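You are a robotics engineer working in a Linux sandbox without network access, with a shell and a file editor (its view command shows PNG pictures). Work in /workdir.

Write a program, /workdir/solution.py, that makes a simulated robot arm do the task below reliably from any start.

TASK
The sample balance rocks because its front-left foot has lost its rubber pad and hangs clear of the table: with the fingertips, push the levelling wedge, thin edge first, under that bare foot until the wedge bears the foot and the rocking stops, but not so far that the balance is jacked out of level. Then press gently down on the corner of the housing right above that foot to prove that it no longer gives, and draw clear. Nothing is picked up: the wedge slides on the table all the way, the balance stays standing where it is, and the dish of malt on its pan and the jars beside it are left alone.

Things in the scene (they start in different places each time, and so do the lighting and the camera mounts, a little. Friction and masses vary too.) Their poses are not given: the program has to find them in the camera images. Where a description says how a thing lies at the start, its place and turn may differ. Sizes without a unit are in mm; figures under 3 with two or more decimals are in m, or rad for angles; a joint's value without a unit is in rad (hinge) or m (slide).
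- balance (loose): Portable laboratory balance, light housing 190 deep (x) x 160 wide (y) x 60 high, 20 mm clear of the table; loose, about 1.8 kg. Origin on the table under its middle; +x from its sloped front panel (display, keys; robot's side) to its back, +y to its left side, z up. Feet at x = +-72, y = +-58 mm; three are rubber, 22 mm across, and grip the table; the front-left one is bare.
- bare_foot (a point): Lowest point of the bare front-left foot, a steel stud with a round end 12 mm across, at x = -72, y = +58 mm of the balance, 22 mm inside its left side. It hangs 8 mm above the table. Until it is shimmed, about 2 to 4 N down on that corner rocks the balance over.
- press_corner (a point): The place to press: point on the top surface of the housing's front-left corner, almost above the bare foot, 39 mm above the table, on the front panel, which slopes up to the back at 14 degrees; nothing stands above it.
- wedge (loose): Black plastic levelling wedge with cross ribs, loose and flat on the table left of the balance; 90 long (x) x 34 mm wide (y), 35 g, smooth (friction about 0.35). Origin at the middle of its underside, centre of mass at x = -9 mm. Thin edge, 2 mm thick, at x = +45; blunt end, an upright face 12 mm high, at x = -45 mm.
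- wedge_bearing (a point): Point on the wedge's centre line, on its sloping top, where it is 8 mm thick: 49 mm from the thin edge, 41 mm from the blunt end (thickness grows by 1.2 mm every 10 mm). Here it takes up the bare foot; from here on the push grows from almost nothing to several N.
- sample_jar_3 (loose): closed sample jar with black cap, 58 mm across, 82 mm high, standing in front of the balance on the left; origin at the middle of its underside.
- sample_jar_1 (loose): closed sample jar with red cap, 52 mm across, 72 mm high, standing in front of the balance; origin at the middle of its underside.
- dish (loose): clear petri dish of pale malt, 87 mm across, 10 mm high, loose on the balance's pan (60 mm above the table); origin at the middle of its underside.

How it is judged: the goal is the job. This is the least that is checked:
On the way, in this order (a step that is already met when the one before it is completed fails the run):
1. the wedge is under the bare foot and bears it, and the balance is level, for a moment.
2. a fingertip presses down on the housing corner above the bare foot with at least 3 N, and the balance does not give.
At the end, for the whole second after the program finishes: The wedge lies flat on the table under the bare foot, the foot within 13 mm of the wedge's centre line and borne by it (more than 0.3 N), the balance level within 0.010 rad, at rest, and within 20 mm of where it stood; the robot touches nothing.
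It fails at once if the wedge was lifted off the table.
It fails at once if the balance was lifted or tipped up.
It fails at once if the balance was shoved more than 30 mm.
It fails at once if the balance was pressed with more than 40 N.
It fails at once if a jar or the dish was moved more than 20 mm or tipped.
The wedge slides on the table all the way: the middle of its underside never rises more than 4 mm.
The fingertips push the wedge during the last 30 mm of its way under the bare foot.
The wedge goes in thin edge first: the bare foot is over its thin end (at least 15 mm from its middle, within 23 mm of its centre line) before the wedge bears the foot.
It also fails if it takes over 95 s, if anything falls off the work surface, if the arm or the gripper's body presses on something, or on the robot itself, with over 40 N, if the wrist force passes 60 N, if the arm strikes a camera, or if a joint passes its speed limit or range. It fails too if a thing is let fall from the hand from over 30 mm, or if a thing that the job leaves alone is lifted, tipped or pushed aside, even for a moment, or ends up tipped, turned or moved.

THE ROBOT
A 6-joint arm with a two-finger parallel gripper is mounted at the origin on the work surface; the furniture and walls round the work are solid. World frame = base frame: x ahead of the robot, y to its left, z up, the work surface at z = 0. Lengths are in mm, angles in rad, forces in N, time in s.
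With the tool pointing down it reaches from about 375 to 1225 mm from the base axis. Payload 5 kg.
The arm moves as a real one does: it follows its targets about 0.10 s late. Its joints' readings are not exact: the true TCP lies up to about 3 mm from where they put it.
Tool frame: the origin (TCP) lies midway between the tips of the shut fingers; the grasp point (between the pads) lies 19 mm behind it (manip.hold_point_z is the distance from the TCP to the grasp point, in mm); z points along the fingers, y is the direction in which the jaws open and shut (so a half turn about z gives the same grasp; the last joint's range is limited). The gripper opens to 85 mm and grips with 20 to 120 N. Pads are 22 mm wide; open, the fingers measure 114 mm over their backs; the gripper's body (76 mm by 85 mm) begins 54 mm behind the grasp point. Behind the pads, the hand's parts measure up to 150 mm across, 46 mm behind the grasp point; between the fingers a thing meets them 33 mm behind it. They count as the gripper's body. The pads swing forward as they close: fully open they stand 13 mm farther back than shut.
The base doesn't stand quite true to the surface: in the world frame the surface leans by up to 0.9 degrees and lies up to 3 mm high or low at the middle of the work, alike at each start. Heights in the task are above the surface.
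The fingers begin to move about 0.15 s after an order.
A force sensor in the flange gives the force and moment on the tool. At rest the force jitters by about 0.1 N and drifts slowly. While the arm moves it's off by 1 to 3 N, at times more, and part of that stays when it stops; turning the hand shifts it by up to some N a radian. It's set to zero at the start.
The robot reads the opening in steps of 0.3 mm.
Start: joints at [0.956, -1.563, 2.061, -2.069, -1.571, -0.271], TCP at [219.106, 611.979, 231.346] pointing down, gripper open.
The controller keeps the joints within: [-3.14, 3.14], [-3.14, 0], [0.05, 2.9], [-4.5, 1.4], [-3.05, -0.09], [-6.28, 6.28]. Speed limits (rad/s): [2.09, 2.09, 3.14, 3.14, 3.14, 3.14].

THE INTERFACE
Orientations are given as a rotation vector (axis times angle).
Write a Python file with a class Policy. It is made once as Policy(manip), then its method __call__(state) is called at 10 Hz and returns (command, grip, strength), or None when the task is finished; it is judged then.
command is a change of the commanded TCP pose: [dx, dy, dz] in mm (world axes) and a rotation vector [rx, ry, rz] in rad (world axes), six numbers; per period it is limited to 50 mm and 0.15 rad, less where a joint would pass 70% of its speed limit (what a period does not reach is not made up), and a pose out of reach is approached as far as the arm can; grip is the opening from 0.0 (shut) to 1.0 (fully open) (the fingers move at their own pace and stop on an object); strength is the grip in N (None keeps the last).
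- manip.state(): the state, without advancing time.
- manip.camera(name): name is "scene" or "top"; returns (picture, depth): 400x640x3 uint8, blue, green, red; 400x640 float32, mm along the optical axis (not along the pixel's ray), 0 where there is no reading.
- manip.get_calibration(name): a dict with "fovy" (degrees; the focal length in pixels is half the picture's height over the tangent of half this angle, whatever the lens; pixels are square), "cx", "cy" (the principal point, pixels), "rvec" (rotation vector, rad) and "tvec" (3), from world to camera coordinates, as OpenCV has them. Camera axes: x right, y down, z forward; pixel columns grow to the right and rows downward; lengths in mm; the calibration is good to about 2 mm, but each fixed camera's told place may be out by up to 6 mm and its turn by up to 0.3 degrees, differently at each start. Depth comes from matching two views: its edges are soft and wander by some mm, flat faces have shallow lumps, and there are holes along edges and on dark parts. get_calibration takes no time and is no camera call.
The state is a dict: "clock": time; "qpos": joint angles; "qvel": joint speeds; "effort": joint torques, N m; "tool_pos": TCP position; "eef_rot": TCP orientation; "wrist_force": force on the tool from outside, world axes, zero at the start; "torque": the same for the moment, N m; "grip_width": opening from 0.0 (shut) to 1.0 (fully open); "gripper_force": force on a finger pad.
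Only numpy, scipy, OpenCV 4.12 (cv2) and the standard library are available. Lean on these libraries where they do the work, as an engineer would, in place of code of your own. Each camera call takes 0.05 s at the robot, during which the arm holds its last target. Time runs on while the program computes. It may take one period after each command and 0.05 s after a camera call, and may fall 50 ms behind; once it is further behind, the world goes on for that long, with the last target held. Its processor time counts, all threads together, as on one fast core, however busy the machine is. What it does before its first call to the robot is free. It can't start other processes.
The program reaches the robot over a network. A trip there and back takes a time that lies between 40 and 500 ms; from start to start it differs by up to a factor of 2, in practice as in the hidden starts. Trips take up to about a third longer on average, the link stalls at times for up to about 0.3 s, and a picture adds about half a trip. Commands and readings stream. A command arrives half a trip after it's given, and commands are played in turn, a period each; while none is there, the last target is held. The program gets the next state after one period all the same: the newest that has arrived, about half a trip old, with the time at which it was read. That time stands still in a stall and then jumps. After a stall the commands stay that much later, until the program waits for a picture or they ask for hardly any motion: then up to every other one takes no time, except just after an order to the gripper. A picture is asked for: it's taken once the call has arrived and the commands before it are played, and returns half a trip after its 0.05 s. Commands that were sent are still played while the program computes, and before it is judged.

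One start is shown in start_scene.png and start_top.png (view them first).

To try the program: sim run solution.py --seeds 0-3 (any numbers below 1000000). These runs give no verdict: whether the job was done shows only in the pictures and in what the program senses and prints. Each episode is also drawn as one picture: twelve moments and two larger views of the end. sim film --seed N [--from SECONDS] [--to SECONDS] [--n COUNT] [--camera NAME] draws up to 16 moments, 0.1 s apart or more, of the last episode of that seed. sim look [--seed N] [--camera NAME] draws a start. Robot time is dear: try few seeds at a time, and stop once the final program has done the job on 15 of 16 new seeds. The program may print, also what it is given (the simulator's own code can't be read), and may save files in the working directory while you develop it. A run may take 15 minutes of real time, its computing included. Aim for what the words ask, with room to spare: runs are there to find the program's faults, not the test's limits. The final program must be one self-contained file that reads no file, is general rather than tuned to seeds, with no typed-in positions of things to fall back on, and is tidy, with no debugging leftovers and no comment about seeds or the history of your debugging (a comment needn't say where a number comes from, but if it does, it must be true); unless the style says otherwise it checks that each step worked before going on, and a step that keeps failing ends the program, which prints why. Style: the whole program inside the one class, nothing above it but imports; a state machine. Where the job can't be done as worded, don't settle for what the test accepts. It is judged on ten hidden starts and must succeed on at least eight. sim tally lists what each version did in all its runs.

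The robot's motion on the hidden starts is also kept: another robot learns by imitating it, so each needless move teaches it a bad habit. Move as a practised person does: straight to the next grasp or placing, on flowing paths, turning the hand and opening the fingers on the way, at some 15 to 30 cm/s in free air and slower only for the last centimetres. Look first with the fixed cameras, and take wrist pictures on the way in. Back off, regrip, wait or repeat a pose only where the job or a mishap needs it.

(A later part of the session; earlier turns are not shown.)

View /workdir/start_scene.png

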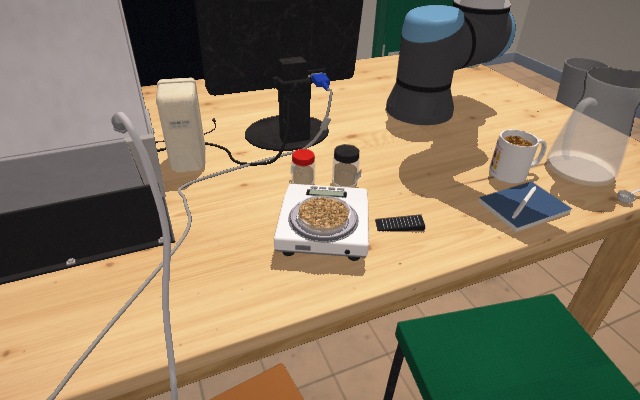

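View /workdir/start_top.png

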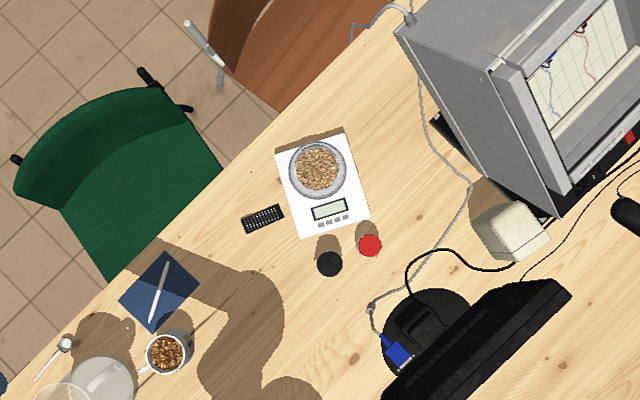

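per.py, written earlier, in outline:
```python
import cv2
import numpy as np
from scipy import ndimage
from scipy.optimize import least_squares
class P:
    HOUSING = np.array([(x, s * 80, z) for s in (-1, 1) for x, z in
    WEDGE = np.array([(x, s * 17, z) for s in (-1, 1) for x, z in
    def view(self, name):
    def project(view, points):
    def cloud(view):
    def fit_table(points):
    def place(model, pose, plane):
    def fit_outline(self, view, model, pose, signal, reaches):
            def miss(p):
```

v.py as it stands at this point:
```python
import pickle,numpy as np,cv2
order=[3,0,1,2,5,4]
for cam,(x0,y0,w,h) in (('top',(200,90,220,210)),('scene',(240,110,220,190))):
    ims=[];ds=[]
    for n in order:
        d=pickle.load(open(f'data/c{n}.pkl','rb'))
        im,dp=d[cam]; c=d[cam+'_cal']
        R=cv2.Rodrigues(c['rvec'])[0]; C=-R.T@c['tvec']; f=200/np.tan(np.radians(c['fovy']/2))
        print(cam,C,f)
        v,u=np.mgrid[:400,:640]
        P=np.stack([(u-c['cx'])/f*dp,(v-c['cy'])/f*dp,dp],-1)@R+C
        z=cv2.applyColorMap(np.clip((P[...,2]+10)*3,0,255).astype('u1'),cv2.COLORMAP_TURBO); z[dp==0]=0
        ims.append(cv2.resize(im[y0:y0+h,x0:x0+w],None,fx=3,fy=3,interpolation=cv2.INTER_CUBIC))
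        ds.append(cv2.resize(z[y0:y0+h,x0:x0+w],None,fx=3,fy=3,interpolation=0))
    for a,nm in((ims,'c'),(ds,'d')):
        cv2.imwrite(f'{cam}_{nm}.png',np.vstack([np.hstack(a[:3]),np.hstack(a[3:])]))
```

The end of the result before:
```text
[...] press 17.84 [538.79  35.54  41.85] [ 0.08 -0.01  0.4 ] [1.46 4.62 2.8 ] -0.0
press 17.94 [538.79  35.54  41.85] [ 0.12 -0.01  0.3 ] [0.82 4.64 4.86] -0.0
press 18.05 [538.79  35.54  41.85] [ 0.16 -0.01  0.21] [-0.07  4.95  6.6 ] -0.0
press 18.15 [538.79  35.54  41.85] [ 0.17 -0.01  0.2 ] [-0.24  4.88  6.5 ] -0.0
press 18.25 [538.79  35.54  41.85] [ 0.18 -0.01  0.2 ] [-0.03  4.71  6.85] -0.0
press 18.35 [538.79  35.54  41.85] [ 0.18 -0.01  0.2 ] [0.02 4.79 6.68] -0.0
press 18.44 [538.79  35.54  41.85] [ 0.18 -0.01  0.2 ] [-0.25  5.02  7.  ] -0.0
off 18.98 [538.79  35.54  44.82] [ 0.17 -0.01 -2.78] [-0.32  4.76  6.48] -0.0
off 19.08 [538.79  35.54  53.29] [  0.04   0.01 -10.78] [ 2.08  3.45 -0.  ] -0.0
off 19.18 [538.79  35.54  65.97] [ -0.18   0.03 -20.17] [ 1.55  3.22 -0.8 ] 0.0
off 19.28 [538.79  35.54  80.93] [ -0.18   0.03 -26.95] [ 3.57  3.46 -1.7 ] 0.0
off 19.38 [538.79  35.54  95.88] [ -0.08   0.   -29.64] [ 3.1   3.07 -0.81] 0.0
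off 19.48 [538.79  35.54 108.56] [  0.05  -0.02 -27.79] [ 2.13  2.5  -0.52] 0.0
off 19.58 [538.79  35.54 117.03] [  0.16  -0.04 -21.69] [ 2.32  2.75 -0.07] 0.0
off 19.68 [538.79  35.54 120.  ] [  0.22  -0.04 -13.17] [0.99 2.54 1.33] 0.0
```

```bash
cd /workdir; python3 -c "
import pickle,numpy as np,cv2
from per import P
from scipy.spatial.transform import Rotation as Rot
rows=[[],[]]
for i in range(1,7):
    sc,tp,st,cs,ct=pickle.load(open(f'pp{i}.pkl','rb'))
    rows[0].append(cv2.resize(sc[0][160:260,370:480],None,fx=6,fy=6,interpolation=cv2.INTER_CUBIC))
    rows[1].append(cv2.resize(tp[0][130:330,100:320],None,fx=3,fy=3,interpolation=cv2.INTER_CUBIC))
r=rows[0]
cv2.imwrite('o.png',np.vstack([np.hstack(r[:3]),np.hstack(r[3:]),np.hstack([rows[1][k] for k in (0,2,5)])]))"
```

View /workdir/o.png

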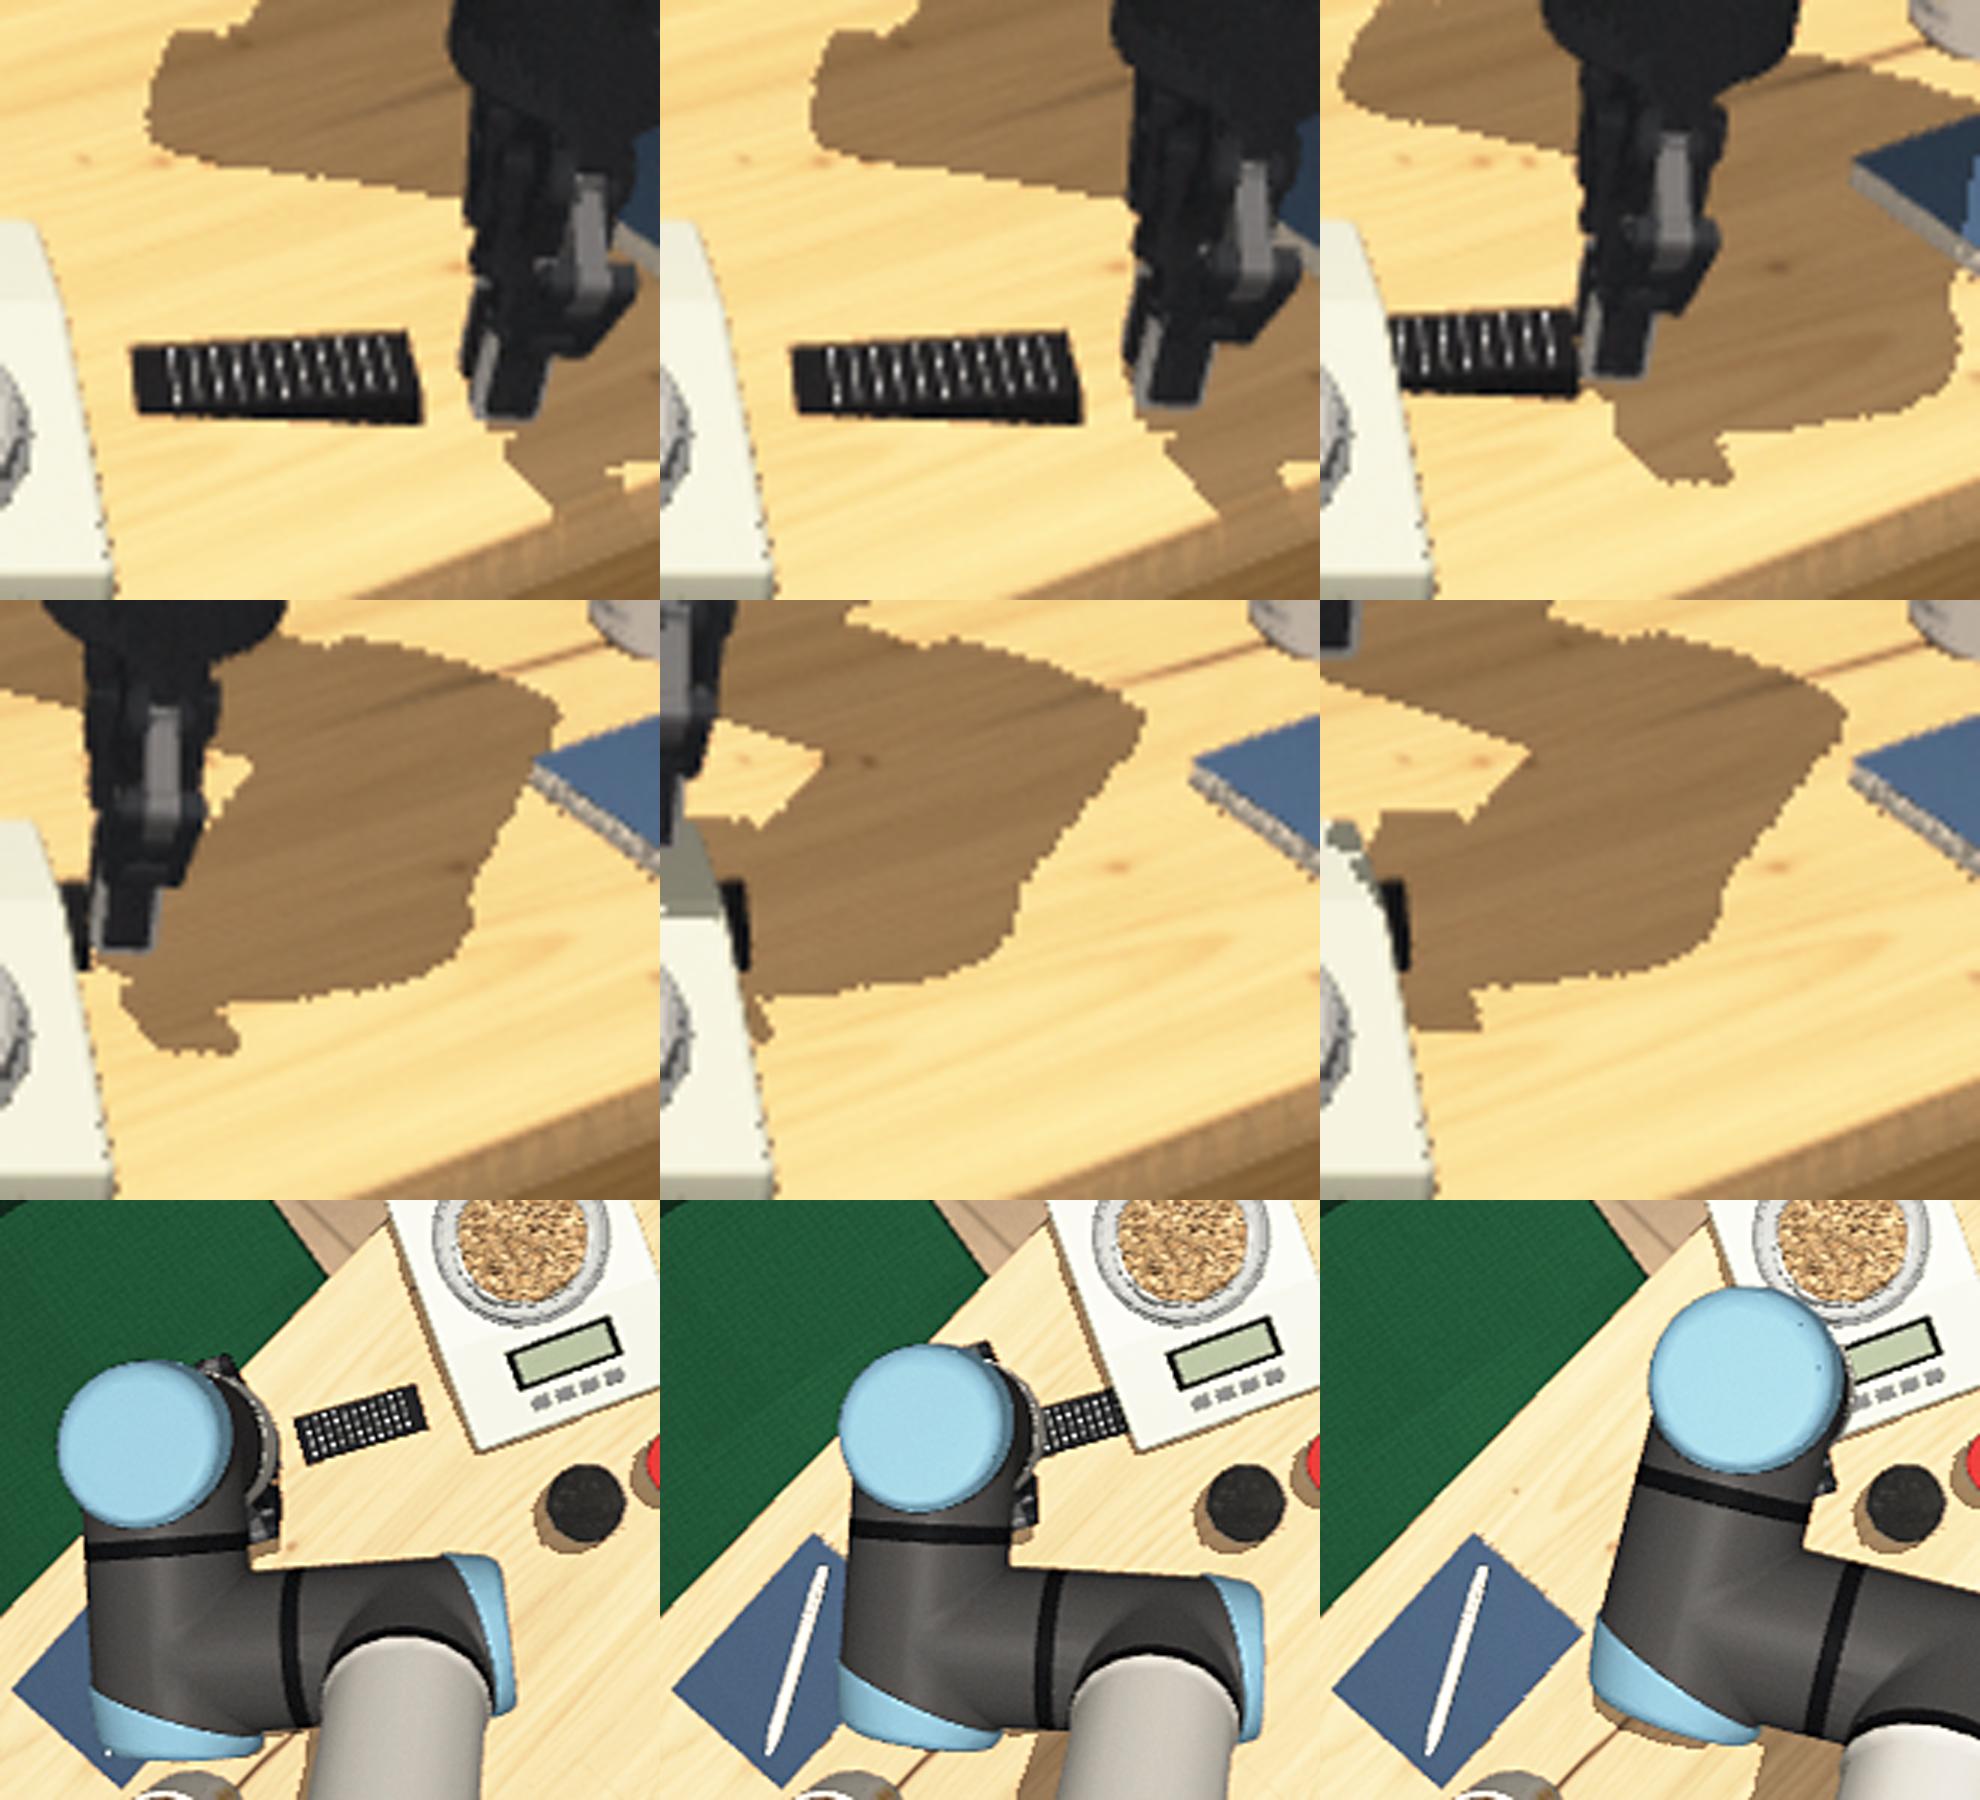

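```bash
cd /workdir; cat > solution.py <<'E'
from collections import deque

import cv2
import numpy as np
from scipy import ndimage
from scipy.interpolate import BSpline
from scipy.optimize import least_squares
from scipy.spatial.transform import Rotation


class Policy:
    """Shims the balance's bare foot with the wedge, then proves the corner firm.

    look -> touch -> sight -> [shift -> aim] -> push -> [check] -> seat -> press -> done

    A state either gives one small step or queues a route and names the state that follows it.
    Lengths are in mm, forces in N. Things have poses (x, y, heading) and the hand has poses
    (x, y, height above the table, heading), all in the scene camera's version of the world;
    self.offset and self.slope carry these into the arm's. The jaws lie across the heading.
    """

    PERIOD = 0.1
    MAX_RETRIES = 2

    # Shapes, in each thing's own frame.
    HOUSING = np.array([(x, y, z) for y in (-80, 80) for x, z in
                        ((-95, 20), (-95, 33), (-25, 50), (95, 50), (95, 20))], float)
    WEDGE = np.array([(x, y, z) for y in (-17, 17) for x, z in
                      ((-45, 0), (-45, 12), (45, 2), (45, 0))], float)
    FOOT = np.array([-72.0, 58.0])
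    BEARING = -4.0              # along the wedge: where it takes up the foot
    CORNER_HEIGHT = 41.0        # of the panel under the uphill edge of the shut fingertips
    PAD_HALF_WIDTH = 11.0
    PAD_THICKNESS = 8.0
    FULL_OPENING = 85.0

    # The hand's place along the wedge, its openings and its heights.
    PUSH_AT = -45.0 - PAD_HALF_WIDTH
    ASTRIDE_AT = -28.0
    PUSH_OPENING = 14.0
    ASTRIDE_OPENING = 60.0
    GUIDE_OPENING = 35.0        # just wider than the wedge: guides it without gripping
    RELEASE_OPENING = 44.0
    HOVER_HEIGHT = 5.0
    RIDE_HEIGHT = 4.0
    MAX_SKEW = np.radians(10)   # of the seated wedge; keeps the knuckles off the housing
    CHECK_SHORT = 48.0          # distances short of bearing: a steered push is checked here,
    SEAT_SHORT = 5.0            # and the push goes on by feel from here

    # Speeds in mm/s.
    AIR_SPEED = 290.0
    SLIDE_SPEED = 90.0
    SEAT_SPEED = 7.0
    TOUCH_SPEED = 2.8
    PRESS_SPEED = 2.2
    ACCELERATION = 650.0

    TOUCH_FORCE = 3.5
    SEAT_FORCE = 1.8
    PROOF_FORCE = 6.0           # well above what rocks the unshimmed balance
    BUMP_FORCE = 30.0

    def __init__(self, manip):
        self.manip = manip
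        self.state = self.look
        self.route = deque()
        self.samples = deque(maxlen=12)
        self.reading = None
        self.target = None
        self.opening = self.FULL_OPENING
        self.offset = np.zeros(3)
        self.slope = np.zeros(2)
        self.slope_origin = np.zeros(2)
        self.scene = self.balance = self.wedge = None
        self.astride = False
        self.bearing_pose = None
        self.tare = np.zeros(3)
        self.ticks = 0
        self.onset = None
        self.held = 0
        self.guarded = False
        self.retries = 0

    def __call__(self, state):
        if self.target is None:
            tool_x = Rotation.from_rotvec(state["eef_rot"]).apply([1, 0, 0])
            self.target = np.r_[state["tool_pos"], np.arctan2(-tool_x[1], -tool_x[0])]
        if self.reading is None or state["clock"] > self.reading["clock"]:
            self.reading = state
            self.samples.append(np.array(state["wrist_force"], float))
        if self.route and self.guarded and np.linalg.norm(self.samples[-1]) > self.BUMP_FORCE:
            self.retry("the hand bumped into something")
        while not self.route:
            if self.state is None:
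                return None
            self.state()
        goal, self.opening = self.route.popleft()
        step, self.target = goal - self.target, goal
        self.ticks += 1
        return np.r_[step[:3], 0.0, 0.0, step[3]], self.opening / self.FULL_OPENING, 20.0

    # ---------------------------------------------------------------- states

    def look(self):
        """Find the balance and the wedge, and fly to just above the table by the blunt end."""
        problem = self.survey()
        if problem:
            return self.retry(problem, draw_back=self.wedge is not None)
        self.astride = self.plan_push()[1] > 1.0
        along, across = self.foot_from_wedge()
        print(f"foot {along:.0f} mm ahead of the wedge and {across:.0f} mm aside: "
              + ("lining it up first" if self.astride else "pushing directly"))
        opening = self.ASTRIDE_OPENING if self.astride else self.PUSH_OPENING
        hover = self.hand_at(self.wedge, self.ASTRIDE_AT if self.astride else self.PUSH_AT - 14,
                             self.HOVER_HEIGHT - self.tip_rise(opening))
        start = self.commanded()
        above = np.r_[hover[:2], min(start[2], 160.0), hover[3]]
        self.travel(self.curve(start, above, hover), self.AIR_SPEED, opening, soft_end=True)
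        self.enter(self.touch)

    def touch(self):
        """Feel for the table: the cameras do not give its height well enough for a 12 mm face."""
        if self.ticks == 0:
            self.tare = np.median(self.samples, axis=0)
        height = self.measured()[2] + self.tip_rise(self.opening)
        if self.force()[2] < self.TOUCH_FORCE:
            if height < -8:
                return self.retry("no table was felt")
            return self.creep([0, 0, -1], self.TOUCH_SPEED)
        if height > 7:
            return self.retry("the fingers came down on something")
        self.offset[2] += height
        start = self.commanded()
        self.travel(self.curve(start, np.r_[start[:2], self.RIDE_HEIGHT, start[3]]), self.SLIDE_SPEED)
        self.hold()
        self.enter(self.sight, guarded=False)

    def sight(self):
        """Take the offset between camera and arm from where the fingertip shows."""
        self.photograph()
        hand = self.measured()
        seen, quality = self.fit_fingertip(hand)
        error = hand[:2] - seen[:2]
        if quality < 0.6 or np.linalg.norm(error) > 16:
            return self.retry("the fingertip was not found in the picture")
        self.offset[:2] += error
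        self.enter(self.shift if self.astride else self.push)

    def shift(self):
        """Slide the wedge sideways between the fingers onto the foot's line; get behind it."""
        if self.foot_from_wedge()[0] < 25:
            return self.give_up("the wedge is too far in beside the foot to be lined up")
        start = self.commanded()
        square = self.square_heading()
        sideways = self.left_of((start[3] + square) / 2)
        distance = (self.foot() - start[:2]) @ self.left_of(square) / (sideways @ self.left_of(square))
        end = np.r_[start[:2] + distance * sideways, self.RIDE_HEIGHT, square]
        held_at = (start[:2] - self.wedge[:2]) @ self.ahead_of(self.wedge[2])
        self.wedge = np.r_[end[:2] - held_at * self.ahead_of(square), square]
        self.hold(self.GUIDE_OPENING, 2)
        self.travel(self.curve(start, end), self.SLIDE_SPEED, self.GUIDE_OPENING)
        self.hold(self.RELEASE_OPENING, 2)
        behind = self.hand_at(self.wedge, self.PUSH_AT - 9, self.RIDE_HEIGHT)
        self.travel(self.curve(end, behind), self.AIR_SPEED, self.RELEASE_OPENING)
        self.hold(self.PUSH_OPENING)
        self.enter(self.aim)

    def aim(self):
        """See that the wedge now points at the foot, while the fingers close behind it."""
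        if not self.track_wedge() or self.plan_push()[1] > 1.0:
            return self.retry("the wedge did not line up with the foot")
        self.enter(self.push)

    def push(self):
        """Push the blunt end towards the foot; a steered push stops halfway to be checked."""
        path, effort = self.plan_push()
        start = self.commanded()
        run_up = path[0] - np.r_[4 * self.ahead_of(path[0, 3]), 0, 0]
        lead_in = self.curve(start, run_up, path[0])[:-1]
        short = np.linalg.norm(path[:, :2] - path[-1, :2], axis=1) + self.SEAT_SHORT
        if effort > 0.4 and short[0] > self.CHECK_SHORT + 20:
            path = path[short > self.CHECK_SHORT]
            self.travel(np.vstack([lead_in, path]), self.SLIDE_SPEED, self.PUSH_OPENING)
            self.hold()
            return self.enter(self.check)
        self.push_home(np.vstack([lead_in, path]))

    def check(self):
        """See that the wedge has followed the fingers, and correct the rest of its way."""
        hand = self.commanded()
        self.wedge = np.r_[hand[:2] - self.PUSH_AT * self.ahead_of(hand[3]), hand[3]]
        if not self.track_wedge(against=hand):
            return self.retry("the wedge slipped off the fingertips")
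        path, effort = self.plan_push()
        if effort > 1.4:
            return self.retry("the wedge strayed from the foot's line")
        self.push_home(path + hand - path[0])

    def seat(self):
        """Push on slowly until the wedge keeps resisting: it then bears the foot."""
        if self.ticks == 0:
            self.tare = np.median(self.samples, axis=0)
        ahead = np.r_[self.ahead_of(self.bearing_pose[3]), 0]
        resistance = -self.force() @ ahead
        depth = (self.measured() - self.bearing_pose)[:3] @ ahead
        if resistance < self.SEAT_FORCE:
            self.held = 0
            if depth > 9:
                return self.give_up("the wedge went in without meeting the foot")
            return self.creep(ahead, self.SEAT_SPEED)
        self.held += 1
        if self.held < 3:
            return self.hold()
        if depth < -8:
            return self.retry("the wedge stuck short of the foot")
        print(f"wedge bears: {resistance:.1f} N, {depth:+.1f} mm from where expected")
        self.bearing_pose = self.commanded()
        self.travel(self.curve(*self.way_to_corner()), self.AIR_SPEED, 0.0, soft_end=True)
        self.enter(self.press)

    def press(self):
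        """Press the corner: it must carry the proof force without sinking."""
        if self.ticks == 0:
            self.tare = np.median(self.samples, axis=0)
        load, height = self.force()[2], self.measured()[2]
        if load < 1.5:
            self.onset = height
        sunk = 0.0 if self.onset is None else self.onset - height
        if sunk > 1.5 or height < self.CORNER_HEIGHT - 5:
            return self.reseat()
        if load >= self.PROOF_FORCE:
            self.held += 1
            if self.held < 5:
                return self.hold()
            print(f"corner is firm: {load:.1f} N, sank {sunk:.1f} mm, {height:.1f} mm above the table")
            self.draw_clear(30)
            return self.enter(None, guarded=False)
        self.held = 0
        self.creep([0, 0, -1], self.PRESS_SPEED if load < 1.5 else self.PRESS_SPEED / 2)

    # ---------------------------------------------------------------- transitions

    def enter(self, state, guarded=True):
        """Make this the state that follows the queued route, which may be guarded against bumps."""
        self.state, self.guarded = state, guarded
        self.ticks, self.held, self.onset = -len(self.route), 0, None

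    def push_home(self, path):
        self.bearing_pose = path[-1] + np.r_[self.SEAT_SHORT * self.ahead_of(path[-1, 3]), 0, 0]
        self.travel(path, self.SLIDE_SPEED, self.PUSH_OPENING, soft_end=True)
        self.enter(self.seat)

    def reseat(self):
        """Go back from the corner to the blunt end and push the wedge in further."""
        if self.may_retry("the corner still gives"):
            way = self.way_to_corner()[::-1]
            way[0] = self.commanded()
            self.travel(self.curve(*way), self.SLIDE_SPEED, self.PUSH_OPENING, soft_end=True)
            self.enter(self.seat, guarded=False)

    def retry(self, problem, draw_back=True):
        """Get out of the cameras' way and start again from a fresh look."""
        self.route.clear()
        if self.may_retry(problem):
            if draw_back:
                self.draw_clear(110)
            self.hold()
            self.enter(self.look, guarded=False)

    def may_retry(self, problem):
        self.retries += 1
        if self.retries > self.MAX_RETRIES:
            self.give_up(problem)
            return False
        print(f"trying again: {problem}")
        return True

    def give_up(self, problem):
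        print(f"giving up: {problem}")
        if self.wedge is not None:
            self.draw_clear(30)
        self.enter(None, guarded=False)

    # ---------------------------------------------------------------- planning

    @staticmethod
    def ahead_of(heading):
        return np.stack([np.cos(heading), np.sin(heading)], axis=-1)

    @staticmethod
    def left_of(heading):
        return np.stack([-np.sin(heading), np.cos(heading)], axis=-1)

    def foot(self):
        return self.place(np.r_[self.FOOT, 0], self.balance, np.zeros(3))[:2]

    def foot_from_wedge(self):
        """How far the foot lies ahead of the wedge's bearing point, and how far to its left."""
        gap = self.foot() - self.wedge[:2]
        return gap @ self.ahead_of(self.wedge[2]) - self.BEARING, gap @ self.left_of(self.wedge[2])

    def square_heading(self):
        """The heading straight into the balance's left side."""
        return self.balance[2] - np.pi / 2

    def hand_at(self, wedge, along, height):
        return np.r_[wedge[:2] + along * self.ahead_of(wedge[2]), height, wedge[2]]

    def tip_rise(self, opening):
        """How far the fingertips stand behind the TCP: they swing on links of about 57 mm."""
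        swing = np.array([0.0, opening / 2]) - 5.5
        return float(-np.diff(np.sqrt(57.5 ** 2 - swing ** 2))[0])

    def plan_push(self):
        """The hand's path that steers the wedge to just short of bearing, and its effort.

        The wedge turns at a steady rate and drifts sideways at a steady rate. It stays flush
        with the fingertips as long as the line of the push falls between them and within the
        friction cone; an effort of 1 is as much of that as is safe to use.
        """
        pivot, mass_centre, lever = 20.0, -9.0, 36.0
        start = self.wedge[:2] + pivot * self.ahead_of(self.wedge[2])
        share = np.linspace(0, 1, 60)
        plans = []
        for skew in np.linspace(-self.MAX_SKEW, self.MAX_SKEW, 21):
            final = self.square_heading() + skew
            turn = final - self.wedge[2]
            chord = self.foot() + (pivot - self.BEARING - self.SEAT_SHORT) * self.ahead_of(final) - start
            length = max(chord @ self.ahead_of(final - turn / 2), 1.0)
            drift = chord @ self.left_of(final - turn / 2) / length
            bend = turn / length
            slip = drift - (pivot - mass_centre) * bend
            off_centre = max(abs(lever * slip + spread ** 2 * bend) for spread in (25.0, 45.0))
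            effort = max(off_centre / 8.0, abs(drift - 45.0 * bend) / 0.27)
            plans.append((effort + abs(skew), effort, turn, chord, length))
        _, effort, turn, chord, length = min(plans, key=lambda plan: plan[0])
        headings = self.wedge[2] + turn * share
        arc = length * share[:, None] * self.ahead_of(self.wedge[2] + turn * share / 2)
        track = start + arc + share[:, None] * (chord - arc[-1])
        hand = track + (self.PUSH_AT - pivot) * self.ahead_of(headings)
        return np.c_[hand, np.full(len(share), self.RIDE_HEIGHT), headings], effort

    def way_to_corner(self):
        """Control points from the blunt end, first backing off it, over the housing's edge."""
        seated = self.bearing_pose
        back = seated - np.r_[6 * self.ahead_of(seated[3]), 0, 0]
        corner = np.r_[self.foot(), self.CORNER_HEIGHT + 2.5, self.square_heading()]
        over = self.CORNER_HEIGHT + 24
        return [seated, back, np.r_[back[:2], over, back[3]], np.r_[corner[:2], over, corner[3]], corner]

    # ---------------------------------------------------------------- motion

    def to_arm(self, pose):
        lean = self.slope @ (pose[:2] - self.slope_origin)
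        return pose + np.r_[self.offset[:2], self.offset[2] + lean, 0]

    def from_arm(self, pose):
        lean = self.slope @ (pose[:2] - self.offset[:2] - self.slope_origin)
        return pose - np.r_[self.offset[:2], self.offset[2] + lean, 0]

    def commanded(self):
        return self.from_arm(self.target)

    def measured(self):
        return self.from_arm(np.r_[self.reading["tool_pos"], self.target[3]])

    def force(self):
        return self.samples[-1] - self.tare

    @staticmethod
    def curve(*controls):
        """A smooth path that leaves the first pose, rounds the middle ones and ends at the last."""
        degree = min(2, len(controls) - 1)
        knots = np.r_[np.zeros(degree), np.linspace(0, 1, len(controls) - degree + 1), np.ones(degree)]
        return BSpline(knots, np.array(controls), degree)(np.linspace(0, 1, 150))

    def travel(self, path, speed, opening=None, soft_end=False):
        """Queue a path from rest to rest, slowing for bends and, if asked, before a contact."""
        legs = np.diff(path * [1, 1, 1, 60], axis=0)
        lengths = np.maximum(np.linalg.norm(legs, axis=1), 1e-6)
        distance = np.r_[0, np.cumsum(lengths)]
        bends = np.linalg.norm(np.diff(legs / lengths[:, None], axis=0), axis=1) / lengths[1:]
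        squared = np.r_[0, np.minimum(speed ** 2, self.ACCELERATION / np.maximum(bends, 1e-9)), 0]
        if soft_end:
            squared = np.minimum(squared, (12 + 6 * (distance[-1] - distance)) ** 2)
        gain = 2 * self.ACCELERATION * distance
        squared = np.minimum.accumulate(squared - gain) + gain
        squared = np.minimum.accumulate((squared + gain)[::-1])[::-1] - gain
        speeds = np.sqrt(np.maximum(squared, 1e-6))
        times = np.r_[0, np.cumsum(2 * lengths / (speeds[1:] + speeds[:-1]))]
        for time in np.linspace(0, times[-1], int(np.ceil(times[-1] / self.PERIOD)) + 1)[1:]:
            pose = np.array([np.interp(time, times, column) for column in path.T])
            self.route.append((self.to_arm(pose), self.opening if opening is None else opening))

    def hold(self, opening=None, periods=1):
        goal, last_opening = self.route[-1] if self.route else (self.target, self.opening)
        self.route.extend([(goal, last_opening if opening is None else opening)] * periods)

    def creep(self, direction, speed):
        """One slow step, never far ahead of the last reading: a stalled link adds no force."""
        pose = self.commanded()
        lead = (pose - self.measured())[:3] @ direction
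        step = np.clip(0.36 * speed - lead, 0, speed * self.PERIOD)
        self.route.append((self.to_arm(pose + step * np.r_[direction, 0]), self.opening))
        self.guarded = False

    def draw_clear(self, distance):
        """Rise and draw back to the balance's left."""
        start = self.commanded()
        back = np.r_[-self.ahead_of(self.square_heading()), 0, 0]
        low = start + (3 * back if start[2] < 15 else [0, 0, 3, 0])
        high = np.r_[low[:2], max(start[2] + 10, 110.0), start[3]]
        self.travel(self.curve(start, low, high, high + distance * back), self.AIR_SPEED)

    # ---------------------------------------------------------------- vision

    def survey(self):
        """Find the balance and the wedge with both cameras. Returns what went wrong, if anything."""
        top, scene = self.take_view("top"), self.take_view("scene")
        cloud = self.cloud(top, 2)
        top["table"] = self.fit_table(cloud.reshape(-1, 3))
        balance = self.find_balance(top, cloud)
        if balance is None:
            return "the balance was not found"
        housing = self.place(self.HOUSING, balance, top["table"])
        wedge, quality = self.fit_wedge(top, self.find_wedge(top, balance), (4, 2.5, 2), [housing])
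        if quality < 0.7:
            return "the wedge was not found"

        points = self.cloud(scene, 3).reshape(-1, 3)
        scene["table"] = self.fit_table(points[np.linalg.norm(points[:, :2] - wedge[:2], axis=1) < 400])
        rough, _ = self.fit_outline(scene, self.HOUSING, balance, self.woodiness(scene), (9, 5))
        housing = self.place(self.HOUSING, rough, scene["table"])
        seen, quality = self.fit_wedge(scene, wedge + np.r_[(rough - balance)[:2], 0], (4, 3, 2), [housing])
        shift = np.r_[(seen - wedge)[:2], 0]
        if quality < 0.7 or np.linalg.norm(shift) > 30:
            return "the two cameras disagree about the wedge"

        self.scene, self.balance, self.wedge = scene, balance + shift, wedge + shift
        self.offset[:2] = -shift[:2] / 2
        self.slope = (top["table"][:2] + scene["table"][:2]) / 2
        self.slope_origin = self.balance[:2]
        return None

    def take_view(self, name):
        picture, depth = self.manip.camera(name)
        calibration = self.manip.get_calibration(name)
        turn = Rotation.from_rotvec(calibration["rvec"]).as_matrix()
        return {"picture": picture.astype(np.float32), "depth": depth, "turn": turn,
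                "eye": -turn.T @ calibration["tvec"],
                "focal": picture.shape[0] / 2 / np.tan(np.radians(calibration["fovy"]) / 2),
                "centre": np.array([calibration["cx"], calibration["cy"]])}

    def photograph(self):
        self.scene["picture"] = self.manip.camera("scene")[0].astype(np.float32)
        self.reading = self.manip.state()

    @staticmethod
    def project(view, points):
        local = (points - view["eye"]) @ view["turn"].T
        return view["focal"] * local[..., :2] / local[..., 2:] + view["centre"]

    @staticmethod
    def cloud(view, stride):
        depth = view["depth"][::stride, ::stride]
        pixels = np.dstack(np.indices(depth.shape)[::-1]) * stride
        rays = np.dstack([(pixels - view["centre"]) / view["focal"], np.ones(depth.shape)])
        return (rays * depth[..., None]) @ view["turn"] + view["eye"]

    @staticmethod
    def place(model, pose, table):
        """The points of a model that stands at this pose on the plane z = table . (x, y, 1)."""
        cos, sin = np.cos(pose[2]), np.sin(pose[2])
        xy = model[..., :2] @ np.array([[cos, sin], [-sin, cos]]) + pose[:2]
        return np.concatenate([xy, (model[..., 2] + xy @ table[:2] + table[2])[..., None]], axis=-1)

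    @staticmethod
    def box(half_length, right, left, bottom, top):
        return np.array([(x, y, z) for x in (-half_length, half_length)
                         for y in (right, left) for z in (bottom, top)], float)

    @staticmethod
    def woodiness(view):
        """High on the yellowish table, lit or shaded; low on white, grey and black things."""
        blue, green, red = cv2.split(view["picture"])
        return (red + green - 2 * blue) / (red + green + blue + 100)

    @staticmethod
    def lightness(view):
        """High on the table, lower in shadows, lowest on the black wedge."""
        blue, green, red = cv2.split(view["picture"])
        return np.sqrt(np.maximum(red + green - blue, 0) + 40)

    @staticmethod
    def fit_table(points):
        points = points[np.abs(points[:, 2]) < 25][::3]
        basis = np.c_[points[:, :2], np.ones(len(points))]
        plane = np.array([0, 0, np.median(points[:, 2])])
        for band in (12, 8, 5, 5):
            near = np.abs(basis @ plane - points[:, 2]) < band
            plane = np.linalg.lstsq(basis[near], points[near, 2], rcond=None)[0]
        return plane

    def find_balance(self, view, cloud):
        """The raised patch of the housing's size, low at the front, refined by its outline."""
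        height = cloud[..., 2] - cloud[..., :2] @ view["table"][:2] - view["table"][2]
        raised = (height > 22) & (height < 90)
        solid = cv2.morphologyEx(raised.astype(np.uint8), cv2.MORPH_CLOSE, np.ones((2, 2), np.uint8))
        wider_than_a_jar = cv2.getStructuringElement(cv2.MORPH_ELLIPSE, (21, 21))
        solid = cv2.morphologyEx(ndimage.binary_fill_holes(solid).astype(np.uint8),
                                 cv2.MORPH_OPEN, wider_than_a_jar)
        count, labels = cv2.connectedComponents(solid)
        for label in range(1, count):
            patch = (labels == label) & raised
            if patch.sum() < 500:
                continue
            xy = cloud[patch][:, :2]
            centre, size, angle = cv2.minAreaRect(xy.astype(np.float32))
            if abs(max(size) - 195) > 30 or abs(min(size) - 165) > 30:
                continue
            heading = np.radians(angle) + (np.pi / 2 if size[1] > size[0] else 0)
            if np.cov(xy @ self.ahead_of(heading), height[patch])[0, 1] < 0:
                heading -= np.pi
            pose, quality = self.fit_outline(view, self.HOUSING, np.r_[centre, heading],
                                             self.woodiness(view), (8, 5, 3))
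            if quality > 0.7:
                return pose
        return None

    def find_wedge(self, view, balance):
        """Match a dark bar against the table left of the balance, thin edge towards it."""
        xs, ys = np.meshgrid(np.arange(-180.0, 100, 2), np.arange(50.0, 290, 2))
        ground = np.dstack([xs, ys, np.full(xs.shape, 6.0)])
        pixels = self.project(view, self.place(ground, balance, view["table"])).astype(np.float32)
        plan = cv2.remap(self.lightness(view), pixels, None, cv2.INTER_LINEAR, borderMode=cv2.BORDER_REPLICATE)
        plan[ys < 84] = 0.75 * np.median(plan)
        cells = np.dstack(np.meshgrid(np.arange(-60, 61, 2), np.arange(-60, 61, 2)))
        matches = []
        for heading in np.radians(np.arange(-135, -44, 5)):
            along, across = np.abs(cells @ self.ahead_of(heading)), np.abs(cells @ self.left_of(heading))
            bar = (along < 45) & (across < 17)
            rim = (along < 53) & (across < 25) & ~bar
            contrast = cv2.filter2D(plan, -1, (rim / rim.sum() - bar / bar.sum()).astype(np.float32))
            _, score, _, (column, row) = cv2.minMaxLoc(contrast)
            matches.append((score, row, column, heading))
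        _, row, column, heading = max(matches)
        return np.r_[self.place(ground[row, column], balance, view["table"])[:2], balance[2] + heading]

    def fit_wedge(self, view, pose, reaches, screens):
        return self.fit_outline(view, self.WEDGE, pose, self.lightness(view), reaches, screens)

    def track_wedge(self, against=None):
        """Refit the wedge near where it should be, perhaps against the fingertips; True if it is there."""
        self.photograph()
        hand, table = self.measured(), self.scene["table"]
        half = self.opening / 2 + 16
        shapes = (self.box(12, -half, half, hand[2], 45), self.box(20, -65, 65, 60, 110))
        screens = [self.place(shape, hand[[0, 1, 3]], table) for shape in shapes]
        screens.append(self.place(self.HOUSING, self.balance, table))
        seen, quality = self.fit_wedge(self.scene, self.wedge, (5, 3, 2), screens)
        if quality < 0.7:
            return False
        if against is not None:
            tail = seen[:2] + self.PUSH_AT * self.ahead_of(seen[2])
            aside = (tail - against[:2]) @ self.left_of(against[3])
            if abs(aside) > 8 or abs(seen[2] - against[3]) > np.radians(6):
                return False
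            seen = self.wedge + np.r_[aside * self.left_of(against[3]), 0]
        self.wedge = seen
        return True

    def fit_fingertip(self, hand):
        """The hand's pose as the scene camera has it, from the tip of the finger nearer to it."""
        side = np.sign((self.scene["eye"][:2] - hand[:2]) @ self.left_of(hand[3]))
        opening = self.reading["grip_width"] * self.FULL_OPENING
        tip = hand[2] + self.tip_rise(opening)
        pad = self.box(self.PAD_HALF_WIDTH, side * opening / 2, side * (opening / 2 + self.PAD_THICKNESS),
                       tip, tip + 30)
        signal = self.woodiness(self.scene)
        pose = hand[[0, 1, 3]]
        points, normals = self.outline(self.scene, pad, pose)
        low = points[:, 2] < tip + 12
        points, normals = points[low], normals[low]

        shifts = np.dstack(np.meshgrid(np.arange(-16.0, 17), np.arange(-16.0, 17), [0.0])).reshape(-1, 3)
        placed = self.place(points, pose, self.scene["table"])
        pixels = self.project(self.scene, placed + shifts[:, None])
        inner, outer = (cv2.remap(signal, (pixels + k * normals).astype(np.float32), None, cv2.INTER_LINEAR)
                        for k in (-1, 1))
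        pose = pose + shifts[(outer - inner).mean(axis=1).argmax()]
        return self.snap(self.scene, points, normals, pose, signal, 2, free=2)

    def outline(self, view, model, pose):
        """Model points a pixel apart along a convex model's outline, with their outward normals."""
        pixels = self.project(view, self.place(model, pose, view["table"]))
        hull = cv2.convexHull(pixels.astype(np.float32), returnPoints=False).ravel()
        points, normals = [], []
        for a, b in zip(hull, np.roll(hull, -1)):
            edge = pixels[b] - pixels[a]
            length = np.linalg.norm(edge)
            for share in np.arange(1.5, length - 1.4) / length:
                points.append(model[a] + share * (model[b] - model[a]))
                normals.append([edge[1] / length, -edge[0] / length])
        return np.array(points), np.array(normals)

    def fit_outline(self, view, model, pose, signal, reaches, screens=()):
        """Fit a model's outline to the picture, leaving out what the screening solids may hide."""
        hulls = [cv2.convexHull(self.project(view, solid).astype(np.float32)) for solid in screens]
        quality = 0.0
        for reach in reaches:
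            points, normals = self.outline(view, model, pose)
            pixels = self.project(view, self.place(points, pose, view["table"]))
            clear = np.array([all(cv2.pointPolygonTest(hull, tuple(pixel), True) < -2 for hull in hulls)
                              for pixel in pixels])
            if clear.sum() < 16:
                return pose, 0.0
            pose, quality = self.snap(view, points[clear], normals[clear], pose, signal, reach)
        return pose, quality

    def snap(self, view, points, normals, pose, signal, reach, free=3):
        """Move the pose so that the points lie where the signal rises outwards, within reach pixels.

        Returns the pose and the share of the points that lie on a clear edge.
        """
        pixels = self.project(view, self.place(points, pose, view["table"]))
        steps = np.arange(-reach, reach + 0.01, 0.25)
        probes = (pixels[:, None] + steps[:, None] * normals[:, None]).astype(np.float32)
        profiles = cv2.remap(signal, probes, None, cv2.INTER_LINEAR)
        rise = ndimage.gaussian_filter1d(profiles, 2.5, axis=1, order=1, mode="nearest")
        edges = pixels + steps[rise.argmax(axis=1), None] * normals

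        def misses(change):
            moved = pose + np.r_[change, np.zeros(3 - free)]
            gaps = self.project(view, self.place(points, moved, view["table"])) - edges
            return np.r_[(gaps * normals).sum(axis=1), 0.1 * change]

        fit = least_squares(misses, np.zeros(free), loss="soft_l1", f_scale=0.5,
                            x_scale=[5, 5, 0.1][:free], max_nfev=10)
        clear = rise.max(axis=1) > 0.01 * np.abs(profiles).mean()
        return pose + np.r_[fit.x, np.zeros(3 - free)], np.mean(clear & (np.abs(fit.fun[:-free]) < 1.2))
E
cat > t2.py <<'E'
import pickle,numpy as np,cv2,time
from solution import Policy
np.set_printoptions(precision=2,suppress=True)
class M:
    def __init__(s,d): s.d=d
    def camera(s,n): return s.d[n]
    def get_calibration(s,n): return s.d[n+'_cal']
    def state(s): return s.d['st']
for n in [3,1,2,5,4,0]:
    d=pickle.load(open(f'data/c{n}.pkl','rb')); p=Policy(M(d)); t=time.process_time(); p(d['st'])
    print(n,'t',time.process_time()-t,p.balance,p.wedge,p.offset,p.plan_push()[1],len(p.route),np.degrees(p.plan_push()[0][-1,3]-p.square_heading()))
p.offset[2]=0;p.target=np.r_[513.47,202.39,2.05,-1.297]; p.offset[2]=p.commanded()[2]; print(p.offset)
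for i in (1,2,3,4):
    sc,tp,st,cs,ct=pickle.load(open(f'pp{i}.pkl','rb')); d['scene']=sc; d['st']=st; p.opening=14
    p.photograph(); h=p.measured(); t=time.process_time(); s,q=p.fit_fingertip(h); print(h,h[:2]-s[:2],q,time.process_time()-t)
    if i==2: p.offset[:2]+=h[:2]-s[:2]
    if i>=3:
        p.wedge=np.r_[h[:2]+56*p.ahead_of(h[3]),h[3]]; w=p.wedge.copy(); print(p.track_wedge(),p.wedge-w,p.foot_from_wedge())
E
OMP_NUM_THREADS=1 python3 t2.py
```

```text
foot 103 mm ahead of the wedge and -66 mm aside: lining it up first
3 t 0.1615516170000001 [ 672.19 -132.69    0.  ] [648.76  33.36  -1.41] [ 4.74 -0.36  0.  ] 2.8085419750472798 33 -2.0000000000000027
foot 115 mm ahead of the wedge and -5 mm aside: pushing directly
1 t 0.145838374 [ 650.09 -184.6     0.03] [612.06 -24.11  -1.85] [ 2.46 -1.42  0.  ] 0.5548442956076499 33 -10.000000000000002
foot 101 mm ahead of the wedge and 6 mm aside: pushing directly
2 t 0.13215817499999993 [ 626.29 -177.86    0.21] [540.62 -38.85  -1.6 ] [-0.53 -2.47  0.  ] 0.2587011905774669 32 -3.999999999999993
foot 105 mm ahead of the wedge and -17 mm aside: pushing directly
5 t 0.13569245100000016 [ 652.02 -151.78    0.02] [615.66   0.18  -1.77] [-1.23  2.02  0.  ] 0.86309754180288 32 -10.000000000000002
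foot 98 mm ahead of the wedge and 16 mm aside: pushing directly
4 t 0.13721146699999998 [638.06 -56.22   0.1 ] [565.95  90.12  -1.8 ] [-1.33  1.22  0.  ] 0.7623745342408017 29 0.0
foot 102 mm ahead of the wedge and -20 mm aside: pushing directly
0 t 0.1462969030000001 [628.72  -0.85   0.33] [535.02 130.14  -1.3 ] [-2.58  4.92  0.  ] 0.9330229278023351 26 -4.000000000000005
[-2.58  4.92  1.35]
[516.22 197.5   -0.21  -1.3 ] [ 3.4  -2.52] 1.0 0.009955509000000085
[516.04 197.48   5.    -1.3 ] [ 2.71 -2.67] 1.0 0.009765785000000138
[520.99 133.23   5.13  -1.3 ] [ 0.06 -0.09] 0.9411764705882353 0.008190579000000087
True [1.78 1.66 0.  ] (np.float64(53.546797468903634), np.float64(-10.037767156016807))
[524.92  77.97   5.15  -1.3 ] [-0.23  0.27] 0.8823529411764706 0.00856857600000005
False [0. 0. 0.] (np.float64(-1.8119635944849177), np.float64(3.402248135494433))
```

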